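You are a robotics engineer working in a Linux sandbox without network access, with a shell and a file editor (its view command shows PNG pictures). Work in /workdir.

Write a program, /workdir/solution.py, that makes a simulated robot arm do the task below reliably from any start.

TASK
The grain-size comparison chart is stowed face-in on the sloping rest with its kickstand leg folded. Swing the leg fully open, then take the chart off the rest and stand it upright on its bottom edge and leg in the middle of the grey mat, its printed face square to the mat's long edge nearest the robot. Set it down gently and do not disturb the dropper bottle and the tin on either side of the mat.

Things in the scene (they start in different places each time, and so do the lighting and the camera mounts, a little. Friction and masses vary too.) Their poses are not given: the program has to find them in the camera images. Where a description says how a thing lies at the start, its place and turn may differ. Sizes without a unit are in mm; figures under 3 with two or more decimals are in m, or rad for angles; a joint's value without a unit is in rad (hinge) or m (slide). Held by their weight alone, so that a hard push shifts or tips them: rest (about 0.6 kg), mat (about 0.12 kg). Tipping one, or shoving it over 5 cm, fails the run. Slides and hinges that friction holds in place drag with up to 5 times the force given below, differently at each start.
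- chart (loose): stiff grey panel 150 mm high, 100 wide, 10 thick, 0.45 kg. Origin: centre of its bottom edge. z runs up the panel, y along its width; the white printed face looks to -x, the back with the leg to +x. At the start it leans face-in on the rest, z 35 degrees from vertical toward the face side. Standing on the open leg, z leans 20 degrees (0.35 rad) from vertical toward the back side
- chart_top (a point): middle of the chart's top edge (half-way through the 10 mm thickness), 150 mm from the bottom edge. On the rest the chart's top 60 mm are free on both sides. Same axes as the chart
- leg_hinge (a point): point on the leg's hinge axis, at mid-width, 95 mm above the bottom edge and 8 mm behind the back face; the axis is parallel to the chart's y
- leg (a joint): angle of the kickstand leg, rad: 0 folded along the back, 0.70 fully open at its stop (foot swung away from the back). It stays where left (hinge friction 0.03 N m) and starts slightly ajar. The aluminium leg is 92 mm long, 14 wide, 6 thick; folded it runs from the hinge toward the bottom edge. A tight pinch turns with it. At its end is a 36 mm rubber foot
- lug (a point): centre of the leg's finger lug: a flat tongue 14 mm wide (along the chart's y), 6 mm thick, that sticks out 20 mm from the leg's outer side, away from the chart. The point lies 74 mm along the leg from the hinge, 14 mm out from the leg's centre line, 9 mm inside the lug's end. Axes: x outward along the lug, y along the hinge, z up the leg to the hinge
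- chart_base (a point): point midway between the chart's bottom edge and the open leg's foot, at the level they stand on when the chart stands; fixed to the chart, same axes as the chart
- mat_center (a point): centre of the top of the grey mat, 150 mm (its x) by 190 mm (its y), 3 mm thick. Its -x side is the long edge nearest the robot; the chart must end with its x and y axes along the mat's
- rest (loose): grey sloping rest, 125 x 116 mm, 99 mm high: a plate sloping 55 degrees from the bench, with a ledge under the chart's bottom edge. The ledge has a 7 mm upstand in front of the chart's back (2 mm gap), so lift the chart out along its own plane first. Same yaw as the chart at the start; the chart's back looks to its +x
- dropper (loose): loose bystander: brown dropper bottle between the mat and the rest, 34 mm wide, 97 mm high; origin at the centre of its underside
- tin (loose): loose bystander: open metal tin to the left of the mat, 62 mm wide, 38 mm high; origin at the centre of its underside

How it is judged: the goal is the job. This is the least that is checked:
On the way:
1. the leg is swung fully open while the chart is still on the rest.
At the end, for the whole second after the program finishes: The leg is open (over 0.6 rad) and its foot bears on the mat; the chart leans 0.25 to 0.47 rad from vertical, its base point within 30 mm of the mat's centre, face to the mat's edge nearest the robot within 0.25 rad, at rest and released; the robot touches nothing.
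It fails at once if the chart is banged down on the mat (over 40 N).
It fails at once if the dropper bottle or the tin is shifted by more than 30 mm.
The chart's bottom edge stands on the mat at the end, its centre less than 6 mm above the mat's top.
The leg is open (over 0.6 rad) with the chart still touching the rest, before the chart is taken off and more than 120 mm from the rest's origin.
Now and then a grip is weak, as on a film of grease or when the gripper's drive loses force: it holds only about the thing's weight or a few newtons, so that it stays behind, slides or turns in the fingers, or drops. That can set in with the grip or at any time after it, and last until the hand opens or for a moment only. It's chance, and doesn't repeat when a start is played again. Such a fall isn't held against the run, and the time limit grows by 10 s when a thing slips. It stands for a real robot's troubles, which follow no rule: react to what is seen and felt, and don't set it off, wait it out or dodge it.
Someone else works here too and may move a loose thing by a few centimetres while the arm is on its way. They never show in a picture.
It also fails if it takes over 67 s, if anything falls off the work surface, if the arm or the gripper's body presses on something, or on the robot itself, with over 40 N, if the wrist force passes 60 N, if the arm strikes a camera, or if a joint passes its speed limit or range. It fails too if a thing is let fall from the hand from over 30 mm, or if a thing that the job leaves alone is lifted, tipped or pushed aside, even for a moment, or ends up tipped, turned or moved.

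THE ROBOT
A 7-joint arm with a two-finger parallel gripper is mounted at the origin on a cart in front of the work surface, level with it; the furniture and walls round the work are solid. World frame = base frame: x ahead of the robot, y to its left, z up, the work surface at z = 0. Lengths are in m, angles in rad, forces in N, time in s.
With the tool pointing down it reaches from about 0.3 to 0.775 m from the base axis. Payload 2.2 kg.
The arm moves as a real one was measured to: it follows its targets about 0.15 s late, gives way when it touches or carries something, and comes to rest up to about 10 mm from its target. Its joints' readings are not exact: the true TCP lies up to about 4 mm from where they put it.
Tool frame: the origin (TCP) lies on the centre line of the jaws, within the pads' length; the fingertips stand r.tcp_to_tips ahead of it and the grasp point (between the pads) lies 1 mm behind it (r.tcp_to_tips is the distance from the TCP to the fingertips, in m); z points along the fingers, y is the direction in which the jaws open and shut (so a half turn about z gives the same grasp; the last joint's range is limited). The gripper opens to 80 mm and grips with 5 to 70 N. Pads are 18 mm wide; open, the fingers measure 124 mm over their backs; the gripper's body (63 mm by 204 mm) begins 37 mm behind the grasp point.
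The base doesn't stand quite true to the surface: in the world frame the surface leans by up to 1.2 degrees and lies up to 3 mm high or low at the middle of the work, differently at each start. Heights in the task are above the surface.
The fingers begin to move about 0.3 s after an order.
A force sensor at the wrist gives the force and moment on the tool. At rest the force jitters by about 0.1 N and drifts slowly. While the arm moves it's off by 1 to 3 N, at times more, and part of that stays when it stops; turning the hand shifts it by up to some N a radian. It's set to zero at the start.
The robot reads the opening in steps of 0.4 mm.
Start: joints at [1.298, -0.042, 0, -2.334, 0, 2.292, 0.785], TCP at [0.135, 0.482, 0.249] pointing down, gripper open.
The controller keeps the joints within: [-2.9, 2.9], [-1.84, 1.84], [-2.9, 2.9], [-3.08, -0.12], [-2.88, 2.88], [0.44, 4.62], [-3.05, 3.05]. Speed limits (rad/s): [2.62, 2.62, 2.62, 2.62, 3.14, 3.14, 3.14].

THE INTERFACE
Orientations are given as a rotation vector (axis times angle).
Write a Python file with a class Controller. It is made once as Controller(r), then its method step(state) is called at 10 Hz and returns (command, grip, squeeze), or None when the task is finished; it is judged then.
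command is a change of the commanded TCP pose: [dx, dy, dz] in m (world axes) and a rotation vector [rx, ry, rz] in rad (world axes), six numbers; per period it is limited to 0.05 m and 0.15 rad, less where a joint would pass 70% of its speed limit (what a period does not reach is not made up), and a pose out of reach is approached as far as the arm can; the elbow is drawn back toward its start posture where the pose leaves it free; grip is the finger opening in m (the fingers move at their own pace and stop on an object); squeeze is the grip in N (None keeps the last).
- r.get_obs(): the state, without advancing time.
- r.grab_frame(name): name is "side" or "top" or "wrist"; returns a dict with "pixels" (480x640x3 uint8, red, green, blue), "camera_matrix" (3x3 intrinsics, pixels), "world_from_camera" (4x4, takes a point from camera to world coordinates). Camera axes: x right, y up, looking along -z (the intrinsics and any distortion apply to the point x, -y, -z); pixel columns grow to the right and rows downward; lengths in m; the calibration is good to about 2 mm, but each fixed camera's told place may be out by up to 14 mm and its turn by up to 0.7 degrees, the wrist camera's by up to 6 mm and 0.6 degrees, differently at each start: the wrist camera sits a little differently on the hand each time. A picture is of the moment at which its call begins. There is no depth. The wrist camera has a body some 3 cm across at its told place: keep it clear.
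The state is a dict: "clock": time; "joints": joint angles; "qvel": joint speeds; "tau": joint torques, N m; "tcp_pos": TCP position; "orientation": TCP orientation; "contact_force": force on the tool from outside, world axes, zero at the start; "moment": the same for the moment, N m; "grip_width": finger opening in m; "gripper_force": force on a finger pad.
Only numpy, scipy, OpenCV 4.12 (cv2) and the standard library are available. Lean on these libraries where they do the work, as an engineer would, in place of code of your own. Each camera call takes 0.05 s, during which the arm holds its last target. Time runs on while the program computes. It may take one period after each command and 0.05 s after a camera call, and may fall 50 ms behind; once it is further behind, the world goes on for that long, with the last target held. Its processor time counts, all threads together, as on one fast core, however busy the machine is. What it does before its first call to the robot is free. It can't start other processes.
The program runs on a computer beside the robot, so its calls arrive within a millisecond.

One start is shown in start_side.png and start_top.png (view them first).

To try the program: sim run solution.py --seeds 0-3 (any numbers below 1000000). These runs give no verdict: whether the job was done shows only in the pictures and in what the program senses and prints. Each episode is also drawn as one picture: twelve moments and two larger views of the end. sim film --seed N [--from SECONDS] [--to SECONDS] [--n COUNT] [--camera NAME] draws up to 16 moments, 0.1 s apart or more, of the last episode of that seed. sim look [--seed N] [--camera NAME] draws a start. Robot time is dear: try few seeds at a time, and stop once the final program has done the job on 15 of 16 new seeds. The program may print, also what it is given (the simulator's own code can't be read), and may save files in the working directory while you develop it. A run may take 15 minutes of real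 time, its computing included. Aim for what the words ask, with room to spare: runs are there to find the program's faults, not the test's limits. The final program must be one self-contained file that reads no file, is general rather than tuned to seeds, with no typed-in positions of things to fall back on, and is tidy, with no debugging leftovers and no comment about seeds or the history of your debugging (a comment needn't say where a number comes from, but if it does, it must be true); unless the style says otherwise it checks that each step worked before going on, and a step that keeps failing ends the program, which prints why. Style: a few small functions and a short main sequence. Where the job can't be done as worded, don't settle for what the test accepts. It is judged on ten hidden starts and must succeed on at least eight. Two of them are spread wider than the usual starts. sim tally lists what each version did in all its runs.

View /workdir/start_side.png

View /workdir/start_top.png

```bash
cd /workdir; ls -la; sim --help; sim run --help; sim look --help; sim film --help; nproc; python3 -c "import cv2,scipy;print(cv2.__version__,scipy.__version__)"
```

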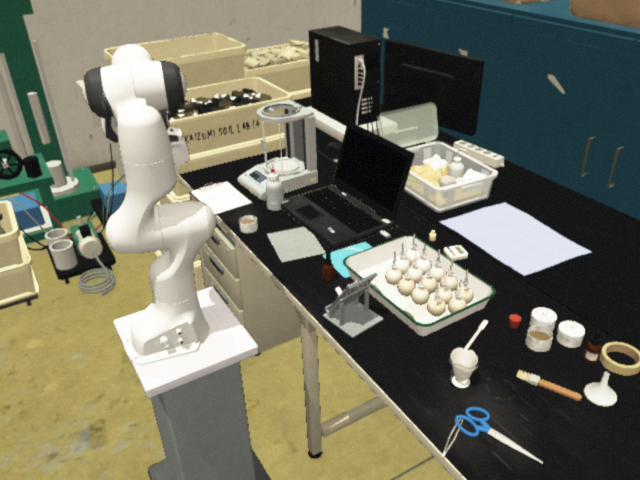

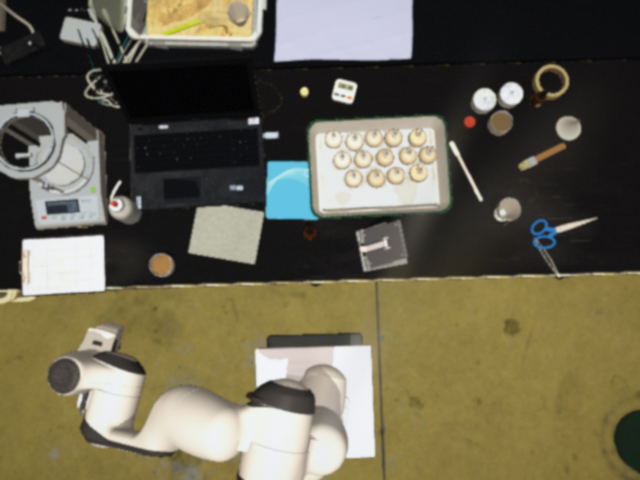

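```text
total 884
drwxr-xr-x  3 agent agent   4096 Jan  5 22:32 .
drwxr-xr-x 23 root  root    4096 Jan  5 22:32 ..
drwxr-xr-x  2 agent agent   4096 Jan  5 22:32 pics
-rw-r--r--  1 agent agent 507626 Jan  1  1970 start_side.png
-rw-r--r--  1 agent agent 381606 Jan  1  1970 start_top.png
usage: sim [-h] {run,look,film,tally} ...

positional arguments:
  {run,look,film,tally}

options:
  -h, --help            show this help message and exit
usage: sim run [-h] [--seeds SEEDS] [--film] program

positional arguments:
  program

options:
  -h, --help     show this help message and exit
  --seeds SEEDS
  --film
usage: sim look [-h] [--seed SEED] [--camera CAMERA]

options:
  -h, --help       show this help message and exit
  --seed SEED
  --camera CAMERA
usage: sim film [-h] [--seed SEED] [--from START] [--to STOP] [--n N]
                [--camera CAMERA]

options:
  -h, --help       show this help message and exit
  --seed SEED
  --from START
  --to STOP
  --n N
  --camera CAMERA
4
4.12.0 1.16.1
```

```bash
cd /workdir; for s in 0 1 2 3 4 5 6 7; do sim look --seed $s --camera top; done; sim look --seed 0 --camera wrist; ls pics
```

```text
picture: /workdir/pics/look_1.png
picture: /workdir/pics/look_2.png
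picture: /workdir/pics/look_3.png
picture: /workdir/pics/look_4.png
picture: /workdir/pics/look_5.png
picture: /workdir/pics/look_6.png
picture: /workdir/pics/look_7.png
picture: /workdir/pics/look_8.png
picture: /workdir/pics/look_9.png
look_1.png
look_2.png
look_3.png
look_4.png
look_5.png
look_6.png
look_7.png
look_8.png
look_9.png
```

```bash
cd /workdir; python3 -c "
import cv2,numpy as np
ims=[cv2.imread(f'pics/look_{i}.png') for i in range(1,9)]
print(ims[0].shape)
ims=[cv2.resize(i[150:320,110:470],None,fx=2.4,fy=2.4,interpolation=cv2.INTER_CUBIC) for i in ims]
cv2.imwrite('m.png',np.vstack([np.hstack(ims[i:i+2]) for i in range(0,8,2)]))"
```

View /workdir/m.png

View /workdir/pics/look_9.png

```text
(480, 640, 3)
```

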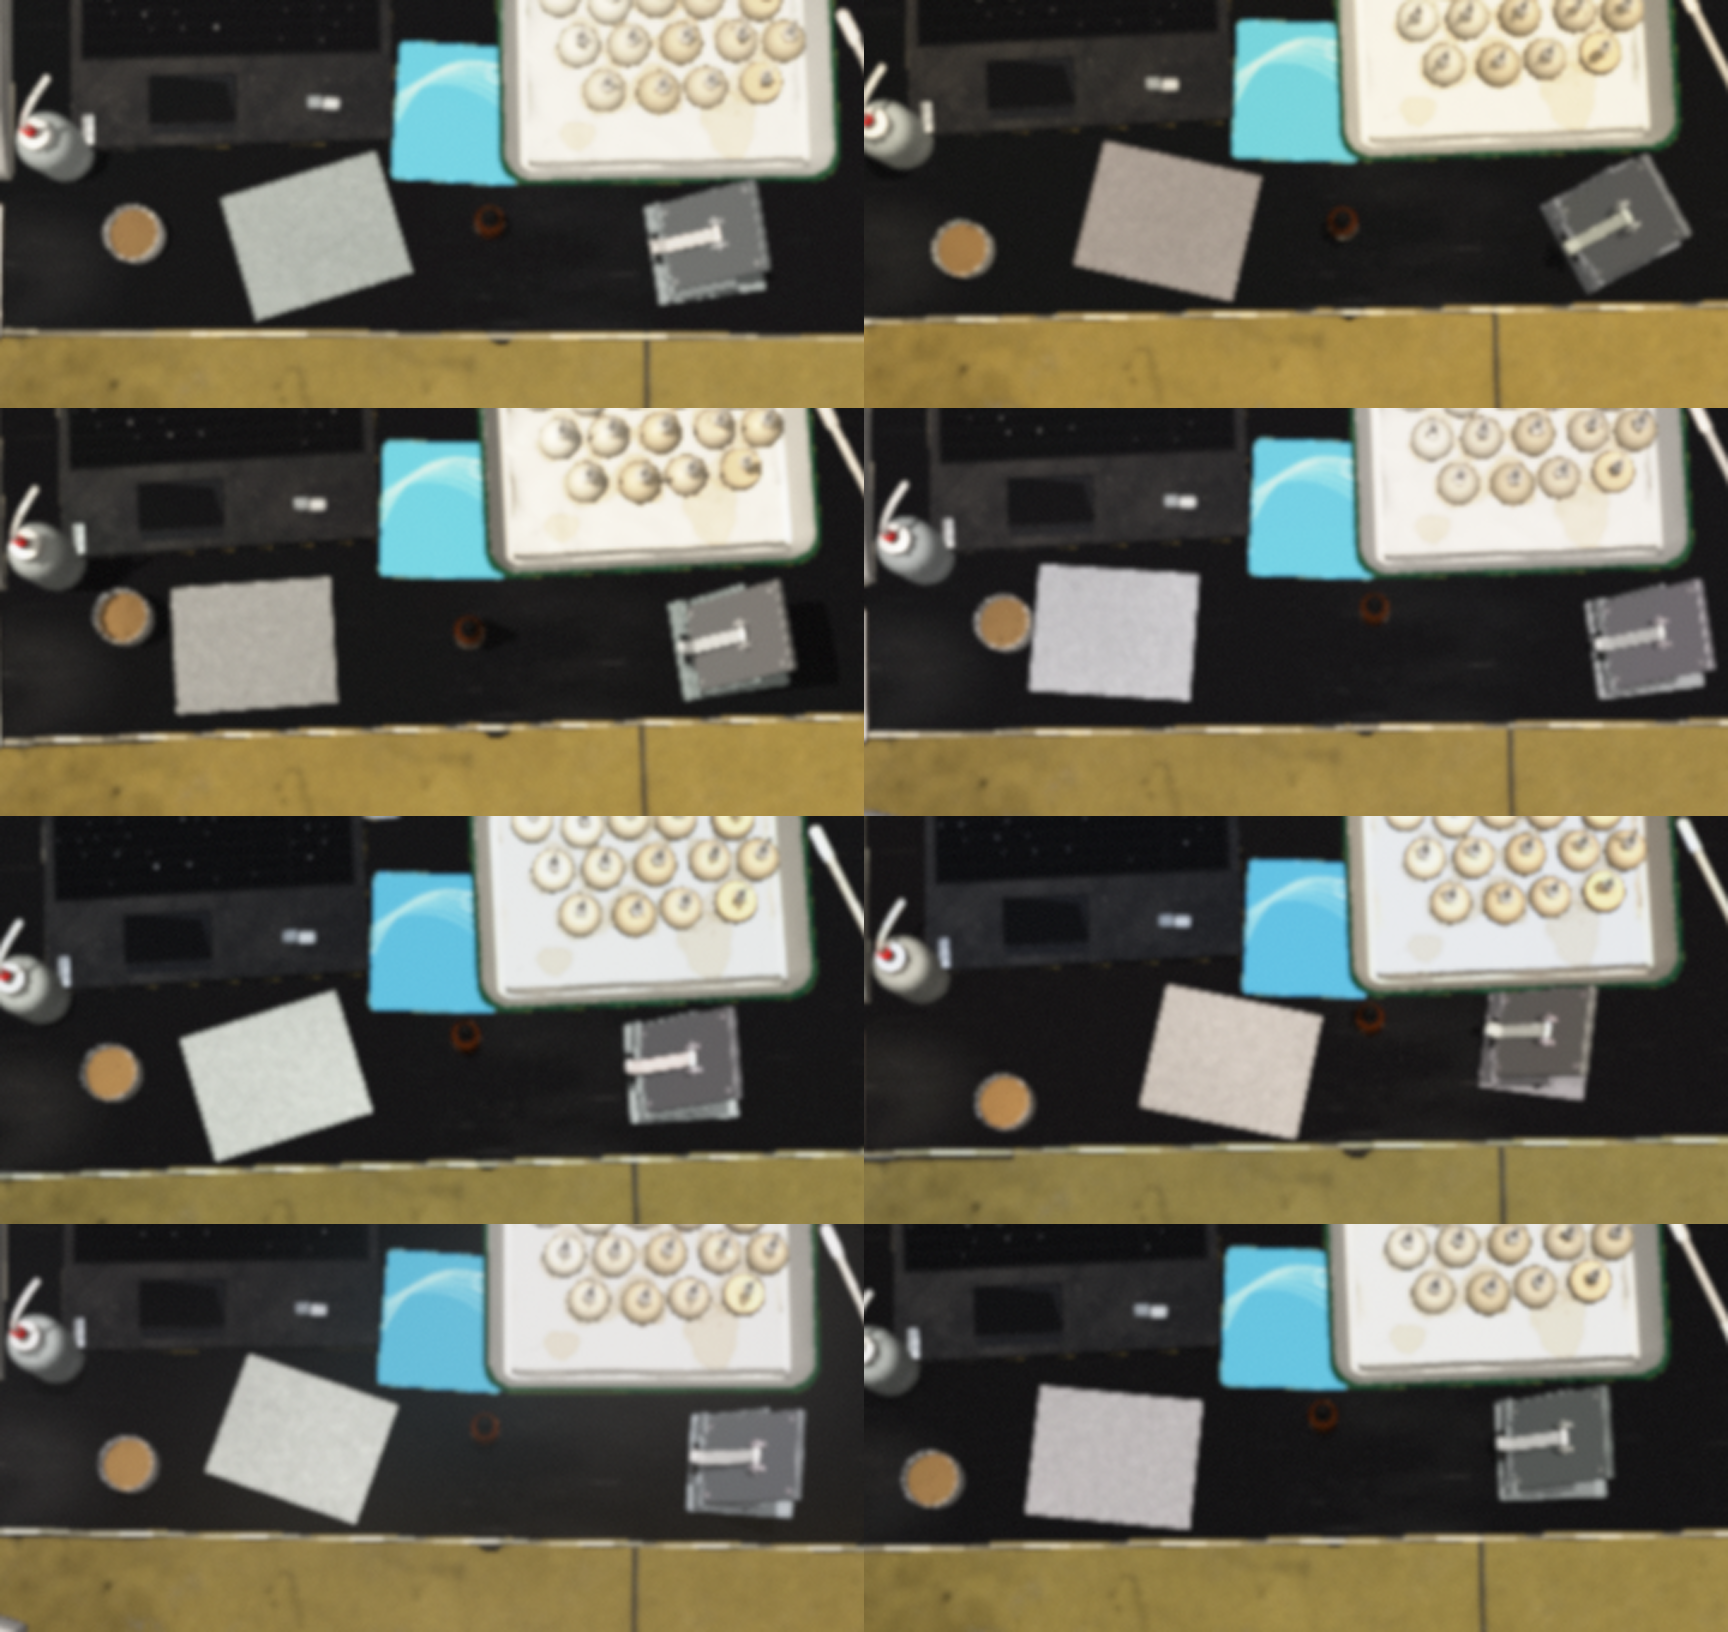

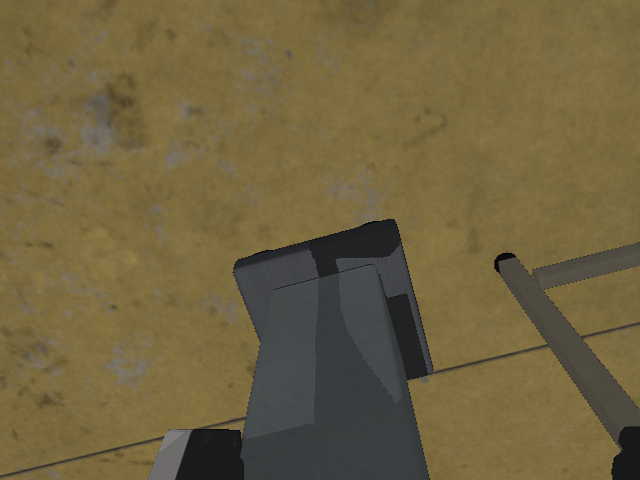

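```bash
cd /workdir; mkdir -p d; cat > probe.py <<'E'
import numpy as np, cv2, pickle, time
from scipy.spatial.transform import Rotation as R
np.set_printoptions(precision=4,suppress=True)
class Controller:
    def __init__(s,r):
        s.r=r
    def step(s,st):
        print(st, s.r.tcp_to_tips, [a for a in dir(s.r) if a[0]!='_'])
        T=np.eye(4);T[:3,:3]=R.from_rotvec(st['orientation']).as_matrix();T[:3,3]=st['tcp_pos']
        print(T)
        o={}
        for n in ['top','side','wrist']:
            f=s.r.grab_frame(n);o[n]=f;print(n,{k:v for k,v in f.items() if k!='pixels'})
        print(np.linalg.inv(T)@f['world_from_camera'])
        pickle.dump(o,open('d/start_%d.pkl'%(time.time()*1000%1e8),'wb'))
        return None
E
sim run probe.py --seeds 0-1; ls d
```

```text
seed 0: ran (1.45 s)
  peaks (forces smoothed over 0.04 s; joint_speed as a share of its limit): {'wrist_N': 0.05, 'joint_speed': 0.0}
  printed:
    {'clock': 0.0, 'joints': array([ 1.2979, -0.0427,  0.0001, -2.3374, -0.    ,  2.2922,  0.7854]), 'qvel': array([-0.0032, -0.0017, -0.0027, -0.0005,  0.0013,  0.0048,  0.0005]), 'tau': array([ -0.092 , -27.2277,  -0.1315,  21.256 ,   0.4699,   2.4478,
             0.0413]), 'tcp_pos': array([0.1344, 0.4803, 0.2483]), 'orientation': array([ 2.5017,  1.8978, -0.0031]), 'contact_force': array([0., 0., 0.]), 'moment': array([-0.0016, -0.001 , -0.0024]), 'gripper_force': 0.0, 'grip_width': 0.080514} 0.008 ['Unreachable', 'get_obs', 'grab_frame', 'tcp_to_tips']
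    [[ 0.2694  0.963  -0.0007  0.1344]
     [ 0.963  -0.2694 -0.0024  0.4803]
     [-0.0025  0.     -1.      0.2483]
     [ 0.      0.      0.      1.    ]]
    top {'camera_matrix': array([[638.1113,   0.    , 316.1331],
           [  0.    , 638.1113, 242.1665],
           [  0.    ,   0.    ,   1.    ]]), 'world_from_camera': array([[-0.003 ,  0.9923, -0.1238,  0.2441],
           [-0.9999, -0.0043, -0.0096, -0.0173],
           [-0.0101,  0.1238,  0.9923,  1.7939],
           [ 0.    ,  0.    ,  0.    ,  1.    ]])}
    side {'camera_matrix': array([[587.5741,   0.    , 328.2347],
           [  0.    , 587.5741, 246.063 ],
           [  0.    ,   0.    ,   1.    ]]), 'world_from_camera': array([[ 0.851 ,  0.298 , -0.4324, -0.3042],
           [-0.5241,  0.4299, -0.7352, -1.269 ],
           [-0.0332,  0.8523,  0.522 ,  0.9936],
           [ 0.    ,  0.    ,  0.    ,  1.    ]])}
    wrist {'camera_matrix': array([[536.9457,   0.    , 330.7428],
           [  0.    , 536.9457, 241.3899],
           [  0.    ,   0.    ,   1.    ]]), 'world_from_camera': array([[ 0.9629,  0.2505,  0.1008,  0.1386],
           [-0.27  ,  0.8926,  0.3611,  0.5647],
           [ 0.0005, -0.3749,  0.9271,  0.3325],
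           [ 0.    ,  0.    ,  0.    ,  1.    ]])}
    [[-0.0006  0.928   0.3726  0.0822]
     [ 1.      0.0007 -0.0003 -0.0187]
     [-0.0005  0.3726 -0.928  -0.0844]
     [ 0.      0.      0.      1.    ]]
seed 1: ran (1.45 s)
  peaks (forces smoothed over 0.04 s; joint_speed as a share of its limit): {'wrist_N': 0.03, 'joint_speed': 0.0}
  printed:
    {'clock': 0.0, 'joints': array([ 1.2979, -0.0427,  0.0001, -2.3374,  0.    ,  2.2923,  0.7854]), 'qvel': array([-0.0028, -0.0003,  0.0033,  0.0028,  0.002 ,  0.0028,  0.0013]), 'tau': array([ -0.4402, -26.8609,  -0.4854,  21.4314,   0.4846,   2.4772,
             0.0409]), 'tcp_pos': array([0.1344, 0.4803, 0.2483]), 'orientation': array([ 2.5017,  1.8978, -0.0031]), 'contact_force': array([0., 0., 0.]), 'moment': array([ 0.0024, -0.0054,  0.0016]), 'gripper_force': 0.0, 'grip_width': 0.080514} 0.008 ['Unreachable', 'get_obs', 'grab_frame', 'tcp_to_tips']
    [[ 0.2694  0.963  -0.0007  0.1344]
     [ 0.963  -0.2694 -0.0024  0.4803]
     [-0.0025  0.     -1.      0.2483]
     [ 0.      0.      0.      1.    ]]
    top {'camera_matrix': array([[638.1113,   0.    , 316.1331],
           [  0.    , 638.1113, 242.1665],
           [  0.    ,   0.    ,   1.    ]]), 'world_from_camera': array([[-0.019 ,  0.9958, -0.0893,  0.2629],
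           [-0.9998, -0.019 ,  0.0002, -0.0031],
           [-0.0015,  0.0893,  0.996 ,  1.7833],
           [ 0.    ,  0.    ,  0.    ,  1.    ]])}
    side {'camera_matrix': array([[587.5741,   0.    , 328.2347],
           [  0.    , 587.5741, 246.063 ],
           [  0.    ,   0.    ,   1.    ]]), 'world_from_camera': array([[ 0.8548,  0.3089, -0.417 , -0.2696],
           [-0.5183,  0.4702, -0.7143, -1.2526],
           [-0.0246,  0.8267,  0.5621,  1.0418],
           [ 0.    ,  0.    ,  0.    ,  1.    ]])}
    wrist {'camera_matrix': array([[536.9457,   0.    , 330.7428],
           [  0.    , 536.9457, 241.3899],
           [  0.    ,   0.    ,   1.    ]]), 'world_from_camera': array([[ 0.9629,  0.2505,  0.1008,  0.1386],
           [-0.27  ,  0.8926,  0.3611,  0.5647],
           [ 0.0005, -0.3749,  0.9271,  0.3325],
           [ 0.    ,  0.    ,  0.    ,  1.    ]])}
    [[-0.0006  0.928   0.3726  0.0822]
     [ 1.      0.0008 -0.0003 -0.0187]
     [-0.0005  0.3726 -0.928  -0.0844]
     [ 0.      0.      0.      1.    ]]
2 run
start_88443199.pkl
start_88443317.pkl
```

```bash
cd /workdir; cat > kin.py <<'E'
import numpy as np
from scipy.spatial.transform import Rotation as R
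from scipy.optimize import least_squares
np.set_printoptions(precision=3,suppress=True,linewidth=160)
DH=[(0,.333,0),(0,0,-1),(0,.316,1),(.0825,0,1),(-.0825,.384,-1),(0,0,1),(.088,.107,1)]
def fk(q):
    T=np.eye(4)
    for (a,d,al),t in zip(DH,q):
        A=np.eye(4);A[:3,:3]=R.from_euler('XZ',[al*np.pi/2,t]).as_matrix();A[:3,3]=[a,-d*np.sin(al*np.pi/2),d*np.cos(al*np.pi/2)];T=T@A
    A=np.eye(4);A[:3,:3]=R.from_euler('z',-np.pi/4).as_matrix();A[2,3]=.1034
    return T@A
def ik(p,Rm,q7,q3=0):
    def f(x):
        T=fk(np.insert(x,2,q3));return np.r_[T[:3,3]-p,.3*R.from_matrix(T[:3,:3]@Rm.T).as_rotvec()]
    s=least_squares(f,[np.arctan2(p[1],p[0])-q3,.2,-2.3,0,2.5,q7]);return np.insert(s.x,2,q3),round(s.cost,6)
if __name__=='__main__':
    print(fk([ 1.2979, -0.0427,  0.0001, -2.3374, -0.    ,  2.2922,  0.7854]))
    G=np.array([[0,-1,0],[-1,0,0],[0,0,-1.]])
    for flip in (0,1):
      g=G@R.from_euler('z',np.pi*flip).as_matrix()
      for roll in (-.3,0,.3):
        print('flip',flip,'roll',roll)
        for yaw in (1.3,1.7,2.1):
            C=R.from_euler('ZYX',[yaw,-.611,roll]).as_matrix();print('  rest',yaw,ik(np.array([.44,-.17,.02])+C@[0,0,.13],C@g,0-3*flip))
        for yaw in (-.45,0,.45):
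            C=R.from_euler('ZYX',[yaw,.35,roll]).as_matrix();print('  mat',yaw,ik(np.array([.44,.28,0])+C@[0,0,.13],C@g,2.8-3*flip))
    C=R.from_euler('ZYX',[-.45,.35,0]).as_matrix()
    for q3 in (-.8,-.4,.4,.8):print(ik(np.array([.44,.28,0])+C@[0,0,.13],C@G,2.8,q3))
E
python3 kin.py; python3 -c "
import pickle,glob,numpy as np
for f,pts in zip(sorted(glob.glob('d/start*')),[[(685,240,.07),(316,236,0),(490,222,.05),(400,333,0),(700,180,0.03)],[(1600-864,232,.07),(1168-864,220,0)]]):
  o=pickle.load(open(f,'rb'))['top'];K=o['camera_matrix'];T=o['world_from_camera']
  for u,v,z in pts:
    d=T[:3,:3]@(np.linalg.inv(K)@[u/2.4+110,v/2.4+150,1]*[1,-1,-1]);print(T[:3,3]+d*(z-T[2,3])/d[2])
"
```

```text
[[ 0.269  0.963 -0.001  0.134]
 [ 0.963 -0.269 -0.002  0.48 ]
 [-0.002  0.    -1.     0.249]
 [ 0.     0.     0.     1.   ]]
flip 0 roll -0.3
  rest 1.3 (array([-0.705,  0.155,  0.   , -2.514,  1.092,  2.366, -0.479]), np.float64(0.0))
  rest 1.7 (array([-0.726,  0.301,  0.   , -2.275,  0.766,  2.144, -0.545]), np.float64(0.0))
  rest 2.1 (array([-0.68 ,  0.448,  0.   , -2.019,  0.528,  1.935, -0.655]), np.float64(0.0))
  mat -0.45 (array([ 0.508,  0.615,  0.   , -1.701,  0.103,  1.868,  3.208]), np.float64(0.0))
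  mat 0 (array([ 0.602,  0.623,  0.   , -1.686, -0.061,  1.855,  2.935]), np.float64(0.0))
  mat 0.45 (array([ 0.69 ,  0.57 ,  0.   , -1.786, -0.226,  1.938,  2.669]), np.float64(0.0))
flip 0 roll 0
  rest 1.3 (array([-0.688,  0.298,  0.   , -2.251,  0.678,  2.152, -0.127]), np.float64(0.0))
  rest 1.7 (array([-0.639,  0.431,  0.   , -2.019,  0.462,  1.957, -0.267]), np.float64(0.0))
  rest 2.1 (array([-0.553,  0.541,  0.   , -1.82 ,  0.28 ,  1.799, -0.439]), np.float64(0.0))
  mat -0.45 (array([ 0.427,  0.411,  0.   , -2.048,  0.333,  2.202,  3.001]), np.float64(0.0))
  mat 0 (array([ 0.478,  0.482,  0.   , -1.917,  0.182,  2.078,  2.721]), np.float64(0.0))
  mat 0.45 (array([ 0.548,  0.516,  0.   , -1.852,  0.037,  2.02 ,  2.432]), np.float64(0.0))
flip 0 roll 0.3
  rest 1.3 (array([-0.642,  0.512,  0.   , -1.904,  0.433,  1.845,  0.077]), np.float64(0.0))
  rest 1.7 (array([-0.541,  0.626,  0.   , -1.697,  0.25 ,  1.688, -0.092]), np.float64(0.0))
  rest 2.1 (array([-0.424,  0.69 ,  0.   , -1.577,  0.077,  1.599, -0.292]), np.float64(0.0))
  mat -0.45 (array([ 0.364,  0.293,  0.   , -2.295,  0.743,  2.431,  2.613]), np.float64(0.0))
  mat 0 (array([ 0.358,  0.411,  0.   , -2.08 ,  0.507,  2.202,  2.405]), np.float64(0.0))
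  mat 0.45 (array([ 0.405,  0.523,  0.   , -1.873,  0.316,  2.013,  2.174]), np.float64(0.0))
flip 1 roll -0.3
  rest 1.3 (array([-0.705,  0.155,  0.   , -2.514,  1.092,  2.366, -3.62 ]), np.float64(0.0))
  rest 1.7 (array([-0.726,  0.301,  0.   , -2.275,  0.766,  2.144, -3.686]), np.float64(0.0))
  rest 2.1 (array([-0.68 ,  0.448,  0.   , -2.019,  0.528,  1.935, -3.797]), np.float64(0.0))
  mat -0.45 (array([ 0.508,  0.615,  0.   , -1.701,  0.103,  1.868,  0.067]), np.float64(0.0))
  mat 0 (array([ 0.602,  0.623,  0.   , -1.686, -0.061,  1.855, -0.207]), np.float64(0.0))
  mat 0.45 (array([ 0.69 ,  0.57 ,  0.   , -1.786, -0.226,  1.938, -0.473]), np.float64(0.0))
flip 1 roll 0
  rest 1.3 (array([-0.688,  0.298,  0.   , -2.251,  0.678,  2.152, -3.269]), np.float64(0.0))
  rest 1.7 (array([-0.639,  0.431,  0.   , -2.019,  0.462,  1.957, -3.409]), np.float64(0.0))
  rest 2.1 (array([-0.553,  0.541,  0.   , -1.82 ,  0.28 ,  1.799, -3.581]), np.float64(0.0))
  mat -0.45 (array([ 0.427,  0.411,  0.   , -2.048,  0.333,  2.202, -0.141]), np.float64(0.0))
  mat 0 (array([ 0.478,  0.482,  0.   , -1.917,  0.182,  2.078, -0.421]), np.float64(0.0))
  mat 0.45 (array([ 0.548,  0.516,  0.   , -1.852,  0.037,  2.02 , -0.71 ]), np.float64(0.0))
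flip 1 roll 0.3
  rest 1.3 (array([-0.642,  0.512,  0.   , -1.904,  0.433,  1.845, -3.065]), np.float64(0.0))
  rest 1.7 (array([-0.541,  0.626,  0.   , -1.697,  0.25 ,  1.688, -3.233]), np.float64(0.0))
  rest 2.1 (array([-0.424,  0.69 ,  0.   , -1.577,  0.077,  1.599, -3.433]), np.float64(0.0))
  mat -0.45 (array([ 0.364,  0.293,  0.   , -2.295,  0.743,  2.431, -0.529]), np.float64(0.0))
  mat 0 (array([ 0.358,  0.411,  0.   , -2.08 ,  0.507,  2.202, -0.736]), np.float64(0.0))
  mat 0.45 (array([ 0.405,  0.523,  0.   , -1.873,  0.316,  2.013, -0.968]), np.float64(0.0))
(array([ 1.169,  0.574, -0.8  , -2.01 ,  0.754,  2.026,  2.732]), np.float64(0.0))
(array([ 0.807,  0.446, -0.4  , -2.033,  0.524,  2.142,  2.874]), np.float64(0.0))
(array([ 0.041,  0.442,  0.4  , -2.057,  0.126,  2.236,  3.142]), np.float64(0.0))
(array([-0.342,  0.571,  0.8  , -2.055, -0.169,  2.231,  3.346]), np.float64(0.0))
[ 0.39125476 -0.21646872  0.07      ]
[0.40941089 0.20561907 0.        ]
[0.41748578 0.00191841 0.05      ]
[0.29451498 0.10900993 0.        ]
[ 0.46321603 -0.24080769  0.03      ]
[ 0.44574366 -0.27362095  0.07      ]
[0.47037126 0.22553629 0.        ]
```

```bash
cd /workdir; cat > probe.py <<'E'
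import numpy as np, cv2, pickle, time
from scipy.spatial.transform import Rotation as R
np.set_printoptions(precision=4,suppress=True)
def tool(yaw,tilt): return R.from_euler('ZYX',[yaw,tilt,np.pi])
class Controller:
    def __init__(s,r):
        s.r=r;s.g=s.main();s.grip=.08;s.log=[];s.fr=[]
    def step(s,st):
        s.st=st;c=next(s.g,None)
        s.log.append((st,s.p.copy(),s.R.as_rotvec()))
        return None if c is None else (c,s.grip,20)
    def move(s,p,Q,T,w=6):
        n=int(T*10);dp=np.array(p)-s.p;dr=(Q*s.R.inv()).as_rotvec()
        for d in list(np.diff((1-np.cos(np.linspace(0,np.pi,n+1)))/2))+[0]*w:
            s.p=s.p+d*dp;s.R=R.from_rotvec(d*dr)*s.R
            yield np.r_[dp,dr]*d
        print(s.st['tcp_pos']-s.p,(R.from_rotvec(s.st['orientation'])*s.R.inv()).as_rotvec(),s.st['contact_force'],s.st['grip_width'])
        s.fr.append((s.r.get_obs(),{n:s.r.grab_frame(n) for n in ['wrist','top','side']}))
    def main(s):
        s.p=s.st['tcp_pos'];s.R=R.from_rotvec(s.st['orientation'])
        yield from s.move([.40,.22,.30],tool(1.4,0),2)
        yield from s.move([.40,-.17,.26],tool(1.7,0),2.5)
        s.grip=.04
        yield from s.move([.39,-.13,.18],tool(1.75,.17),1.5)
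        s.grip=.02
        yield from s.move([.39,-.14,.11],tool(1.75,.17),1.5)
        s.grip=.0
        yield from s.move([.41,-.18,.20],tool(.9,0.1),1.5)
        s.grip=.06
        yield from s.move([.41,-.22,.22],tool(.2,0.2),1.5)
        yield from s.move([.41,-.28,.20],R.from_euler('ZY',[1.75,-.61])*tool(-1.57,0),1.5,20)
        pickle.dump((s.fr,s.log),open('d/ex0.pkl','wb'))
E
sim run probe.py --seeds 0; python3 -c "
import pickle,cv2,numpy as np
fr,log=pickle.load(open('d/ex0.pkl','rb'))
ims=[f[1]['wrist']['pixels'][...,::-1] for f in fr]+[fr[-1][1][n]['pixels'][...,::-1] for n in ('top','side')]
cv2.imwrite('m.png',np.vstack([np.hstack(ims[i:i+3]) for i in range(0,9,3)]))"
```

View /workdir/m.png

```text
seed 0: ran (19.95 s)
  peaks (forces smoothed over 0.04 s; joint_speed as a share of its limit): {'wrist_N': 0.9, 'joint_speed': 0.22}
  printed:
    [-0.0015  0.0007 -0.0006] [ 0.0138 -0.0181 -0.0123] [-0.3797 -0.0414  0.0932] 0.080136
    [-0.0053  0.0038  0.0014] [ 0.0002  0.0132 -0.0084] [-0.9209 -0.0312 -0.0704] 0.080136
    [-0.0027  0.0031  0.0021] [0.0156 0.019  0.0014] [-0.7439  0.3888 -0.0673] 0.040068
    [-0.0051  0.0033  0.0026] [0.0091 0.0177 0.0005] [-1.0782 -0.1311 -0.2533] 0.020034
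    [ 0.002  -0.0003 -0.0043] [-0.0077 -0.011   0.0193] [ 1.102  -0.2117 -0.1279] 0.000378
    [-0.0017  0.0012  0.0001] [-0.0129 -0.0191  0.0197] [ 1.661  -1.7408 -0.3712] 0.060102
    [-0.0008  0.0025 -0.0004] [-0.022  -0.0076 -0.0089] [ 1.6412 -1.888   0.1746] 0.060102
seed 0 drawn, picture: /workdir/pics/film_3_0.png
1 run
```

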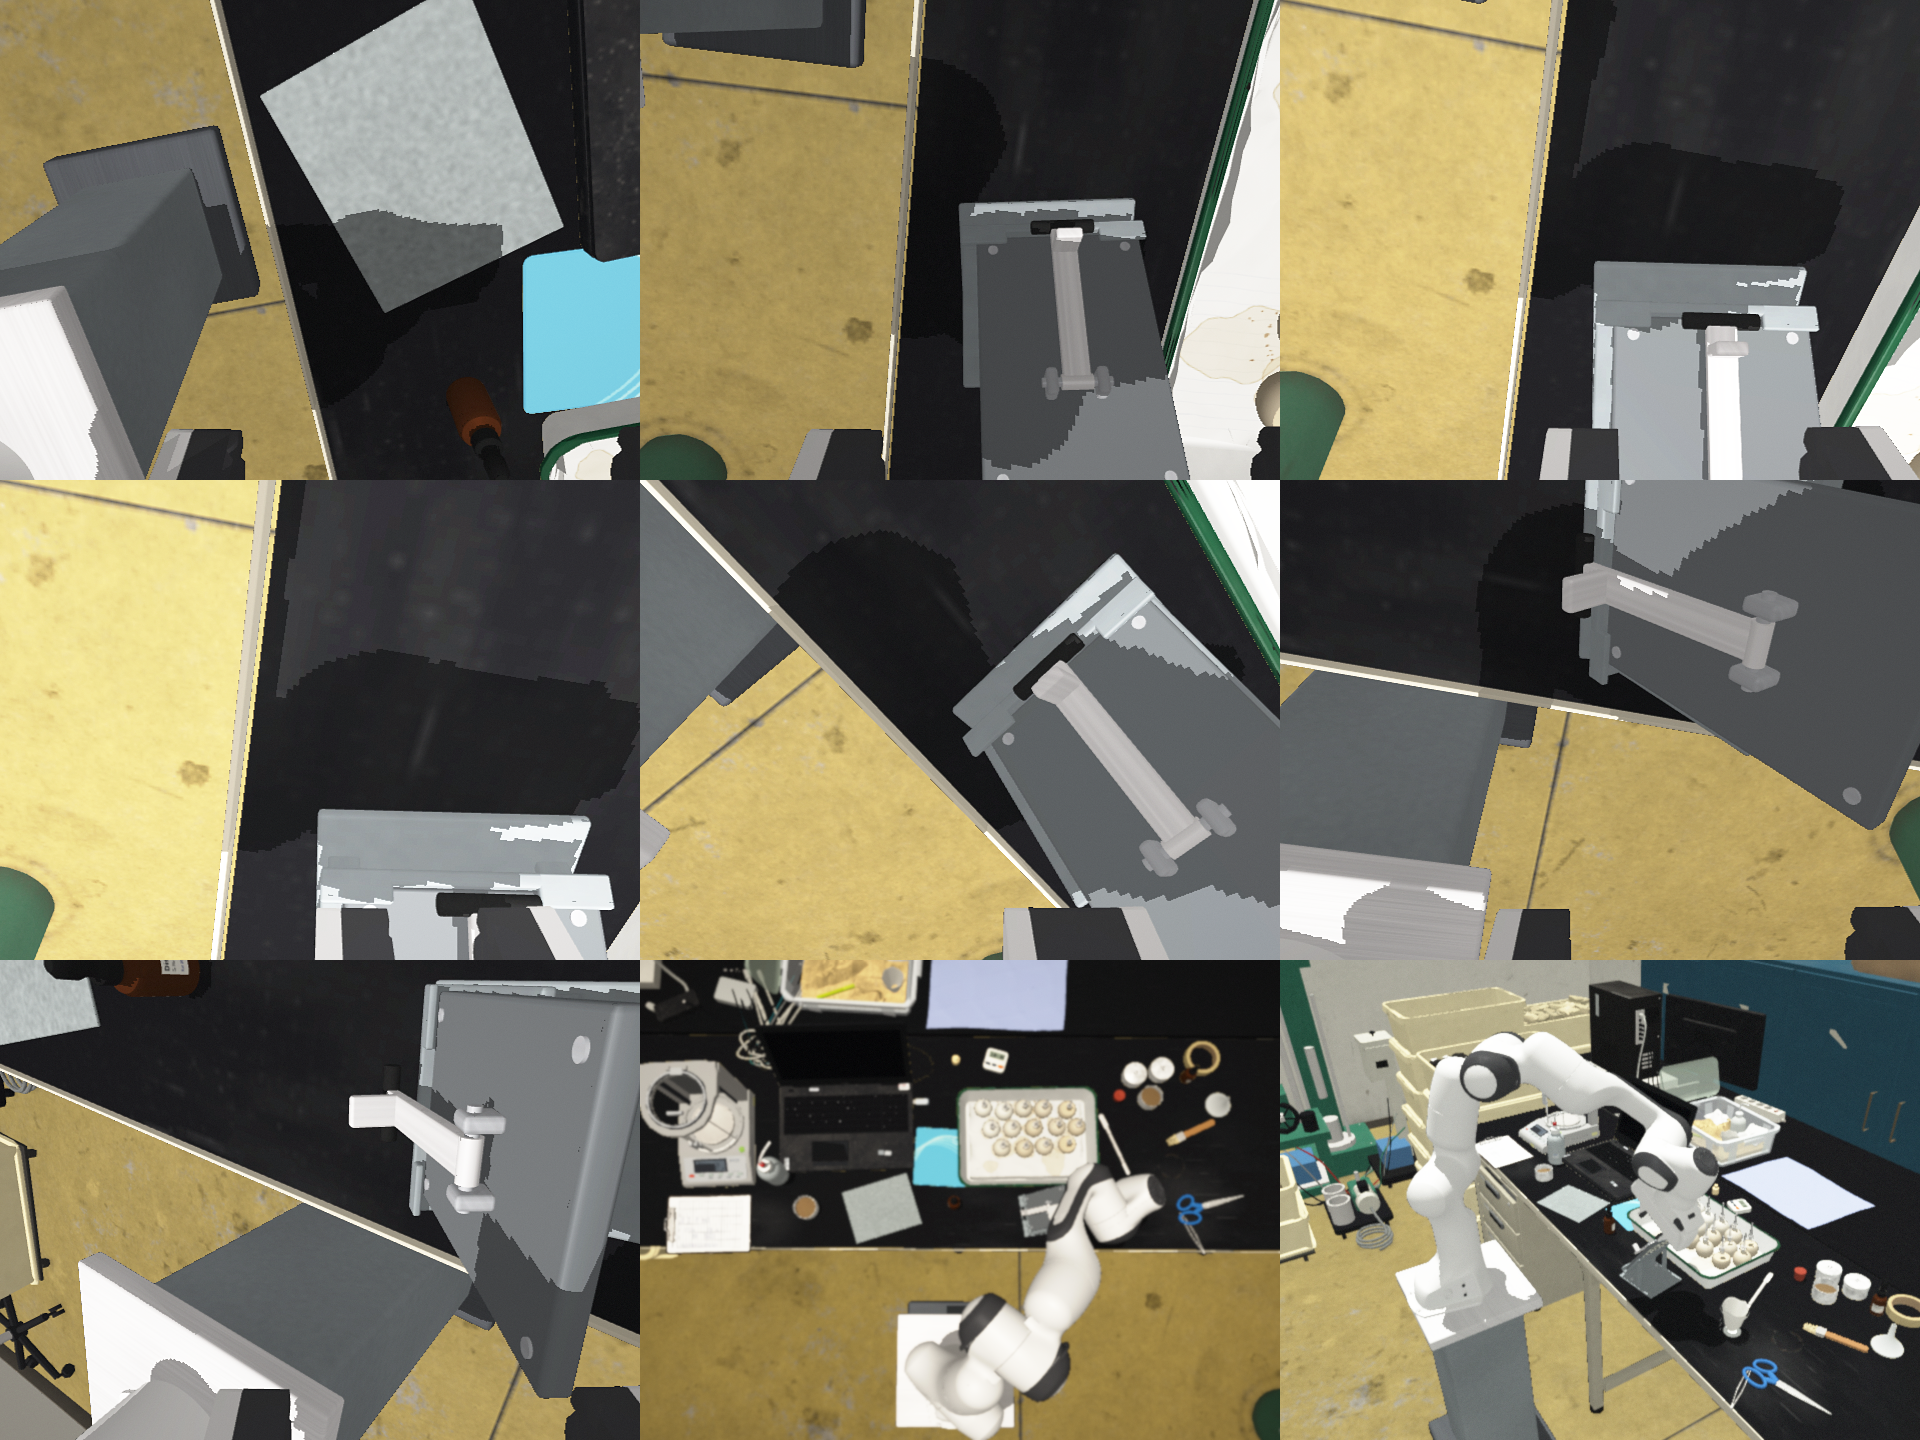

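```bash
cd /workdir; cat > a.py <<'E'
import pickle,cv2,numpy as np
from scipy.spatial.transform import Rotation as R
from scipy.optimize import least_squares
np.set_printoptions(precision=4,suppress=True,linewidth=160)
fr,log=pickle.load(open('d/ex0.pkl','rb'))
ims=[f[1]['wrist']['pixels'][...,::-1] for f in fr]
cv2.imwrite('m.png',np.vstack([cv2.resize(ims[i][410:,130:],None,fx=3,fy=3,interpolation=cv2.INTER_NEAREST) for i in (1,5,2,3,4)]))
# rivets: (view, side, level, u, v)
ob=[(1,1,0,993,250),(1,-1,0,1125,246),(1,-1,1,1171,476),(2,1,0,1633,334),(2,-1,0,1803,338),(3,-1,0,579,918),(4,1,0,1008,739),(4,-1,0,1139,622),(5,1,0,1616,652),(5,1,1,1852,796),(6,-1,0,441,1015),(6,1,0,427,1185),(6,-1,1,581,1049),(6,1,1,527,1348)]
def res(x):
    C=R.from_euler('ZYX',x[3:6]);o=[]
    for v,s,l,a,b in ob:
        f=fr[v][1]['wrist'];T=f['world_from_camera']
        p=x[:3]+C.apply([.0055,s*x[6],.075+(2*l-1)*x[7]])
        c=R.from_rotvec(x[11:14]).apply(T[:3,:3].T@(p-T[:3,3])-x[8:11])*[1,-1,-1];u=f['camera_matrix']@c
        o+=list(u[:2]/u[2]-[a%640,b%480])
    return np.r_[o,x[8:11]/.004,x[11:14]/.006]
s=least_squares(res,np.r_[.4,-.17,.02,1.75,-.61,0,.04,.06,np.zeros(6)]);print(s.x,s.fun)
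for st,p,r in log[26:100:2]: print(round(st['clock'],2),p,(st['tcp_pos']-p)*1e3,st['contact_force'])
E
python3 a.py
```

View /workdir/m.png

```text
[ 0.4301 -0.1998  0.0303  1.7322 -0.6392 -0.0073  0.0406  0.0648 -0.0019  0.0039 -0.0004 -0.0002 -0.0007  0.003 ] [ 1.0048 -0.2876  2.9737 -0.2979  1.039   0.947   0.4401 -0.6613 -8.116   0.0009  2.1124  0.2558 -0.1458  0.0093  0.9886 -0.9307  0.7482  1.3284 -1.0948
 -0.0362 -0.4794 -0.4094 -0.1594  0.006  -0.0342  0.141   0.6159 -0.2227 -0.4782  0.9874 -0.1086 -0.0369 -0.1194  0.5045]
2.6 [0.4    0.2185 0.2998] [-1.5262  2.2068 -0.4646] [-0.3797 -0.0414  0.0932]
2.95 [0.4    0.2063 0.2986] [-0.8762 13.0845  0.8133] [-0.131   0.5384  0.0301]
3.15 [0.4    0.1828 0.2962] [ 1.8871 28.5074  2.5766] [-0.0301  0.6717 -0.2007]
3.35 [0.4    0.1493 0.2927] [ 6.0252 42.4956  0.3772] [-0.5268 -0.7263  0.2102]
3.55 [0.4    0.108  0.2885] [ 7.4249 54.3444 -0.0737] [ 0.474  -0.4862 -1.1734]
3.75 [0.4    0.0615 0.2837] [ 7.2219 59.5053  1.848 ] [-0.2395  0.2705 -0.3035]
3.95 [0.4    0.0128 0.2787] [ 5.6579 61.2586  2.9255] [-0.2951  1.0806 -0.7178]
4.15 [ 0.4    -0.0353  0.2738] [ 3.7013 59.8675  3.5302] [-0.1174 -1.4219 -0.5814]
4.35 [ 0.4    -0.0795  0.2693] [ 1.1875 55.3228  4.0486] [-0.2939 -0.9994 -1.0741]
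4.55 [ 0.4    -0.1171  0.2654] [-2.2616 49.0068  5.7191] [ 0.6505  1.312  -1.1202]
4.75 [ 0.4    -0.1459  0.2625] [-6.1555 40.9681  5.9454] [-1.6002 -1.5323  1.0644]
4.95 [ 0.4    -0.1639  0.2606] [-7.0047 28.7083  4.7166] [-0.4186 -0.0525  0.1327]
5.15 [ 0.4  -0.17  0.26] [-6.515  13.2345  2.6998] [-2.567  -0.8079 -1.2369]
5.35 [ 0.4  -0.17  0.26] [-6.0364  3.2467  0.9666] [-0.7901 -0.0466  0.5438]
5.55 [ 0.4  -0.17  0.26] [-5.2204  3.9021  1.0684] [-0.8163  0.1387  0.5512]
5.75 [ 0.4  -0.17  0.26] [-5.2546  3.9765  1.3698] [-0.8622 -0.0919 -0.0821]
6.1 [ 0.3996 -0.1683  0.2565] [-4.9295  1.8336  4.6904] [-0.8417  0.4083  0.1436]
6.3 [ 0.3983 -0.1634  0.2468] [-2.997  -2.5008 13.6647] [-1.4221 -0.5977  0.3662]
6.5 [ 0.3965 -0.1562  0.2324] [-1.0068 -5.2457 19.8966] [-1.9226 -0.2346 -0.1334]
6.7 [ 0.3945 -0.1479  0.2158] [-0.1939 -5.262  21.7741] [ 0.4545 -0.2728  0.869 ]
6.9 [ 0.3925 -0.14    0.2   ] [-0.2348 -4.2285 21.1733] [-1.7171 -0.1727  1.5408]
7.1 [ 0.391  -0.1338  0.1876] [-1.1542 -2.3276 17.3192] [-0.7444  0.5638  0.526 ]
7.3 [ 0.3901 -0.1304  0.1809] [-2.1993  0.5104 10.8386] [-1.2197  0.1388 -0.6725]
7.5 [ 0.39 -0.13  0.18] [-2.9723  3.541   3.6028] [-1.1781  0.1421 -0.3579]
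7.7 [ 0.39 -0.13  0.18] [-2.837  3.876  1.76 ] [-1.0972  0.1259 -0.3356]
7.9 [ 0.39 -0.13  0.18] [-2.7353  3.2507  1.9911] [-1.1074  0.2751 -0.3012]
8.1 [ 0.39   -0.1301  0.1792] [-2.6834  3.2032  2.8943] [-0.7439  0.3888 -0.0673]
8.45 [ 0.39   -0.131   0.1733] [-2.8125  3.7892  8.7596] [-1.0896  0.1477  0.1445]
8.65 [ 0.39   -0.1325  0.1625] [-3.5888  5.099  16.1511] [-1.0938 -1.1723 -0.6934]
8.85 [ 0.39   -0.1345  0.1487] [-4.3525  5.9064 20.5259] [-1.7292  0.3475 -0.9002]
9.05 [ 0.39   -0.1365  0.1342] [-4.6729  5.8172 21.6203] [-1.7866 -0.8051  0.0667]
9.25 [ 0.39   -0.1383  0.1216] [-4.9467  5.3429 19.4906] [-1.0046 -0.09   -0.0554]
9.45 [ 0.39   -0.1396  0.113 ] [-5.7362  4.7643 14.3659] [-0.9835  0.0333  0.1276]
9.65 [ 0.39 -0.14  0.11] [-6.4835  4.2722  7.3801] [-0.6211 -0.7298 -0.2594]
9.85 [ 0.39 -0.14  0.11] [-5.8946  3.6139  2.8044] [-0.9504 -0.0099 -0.0024]
10.05 [ 0.39 -0.14  0.11] [-5.2138  3.333   2.5152] [-1.1815 -0.0682 -0.3105]
10.25 [ 0.39 -0.14  0.11] [-5.146   3.3095  2.5569] [-1.3605 -0.0764  0.0879]
```

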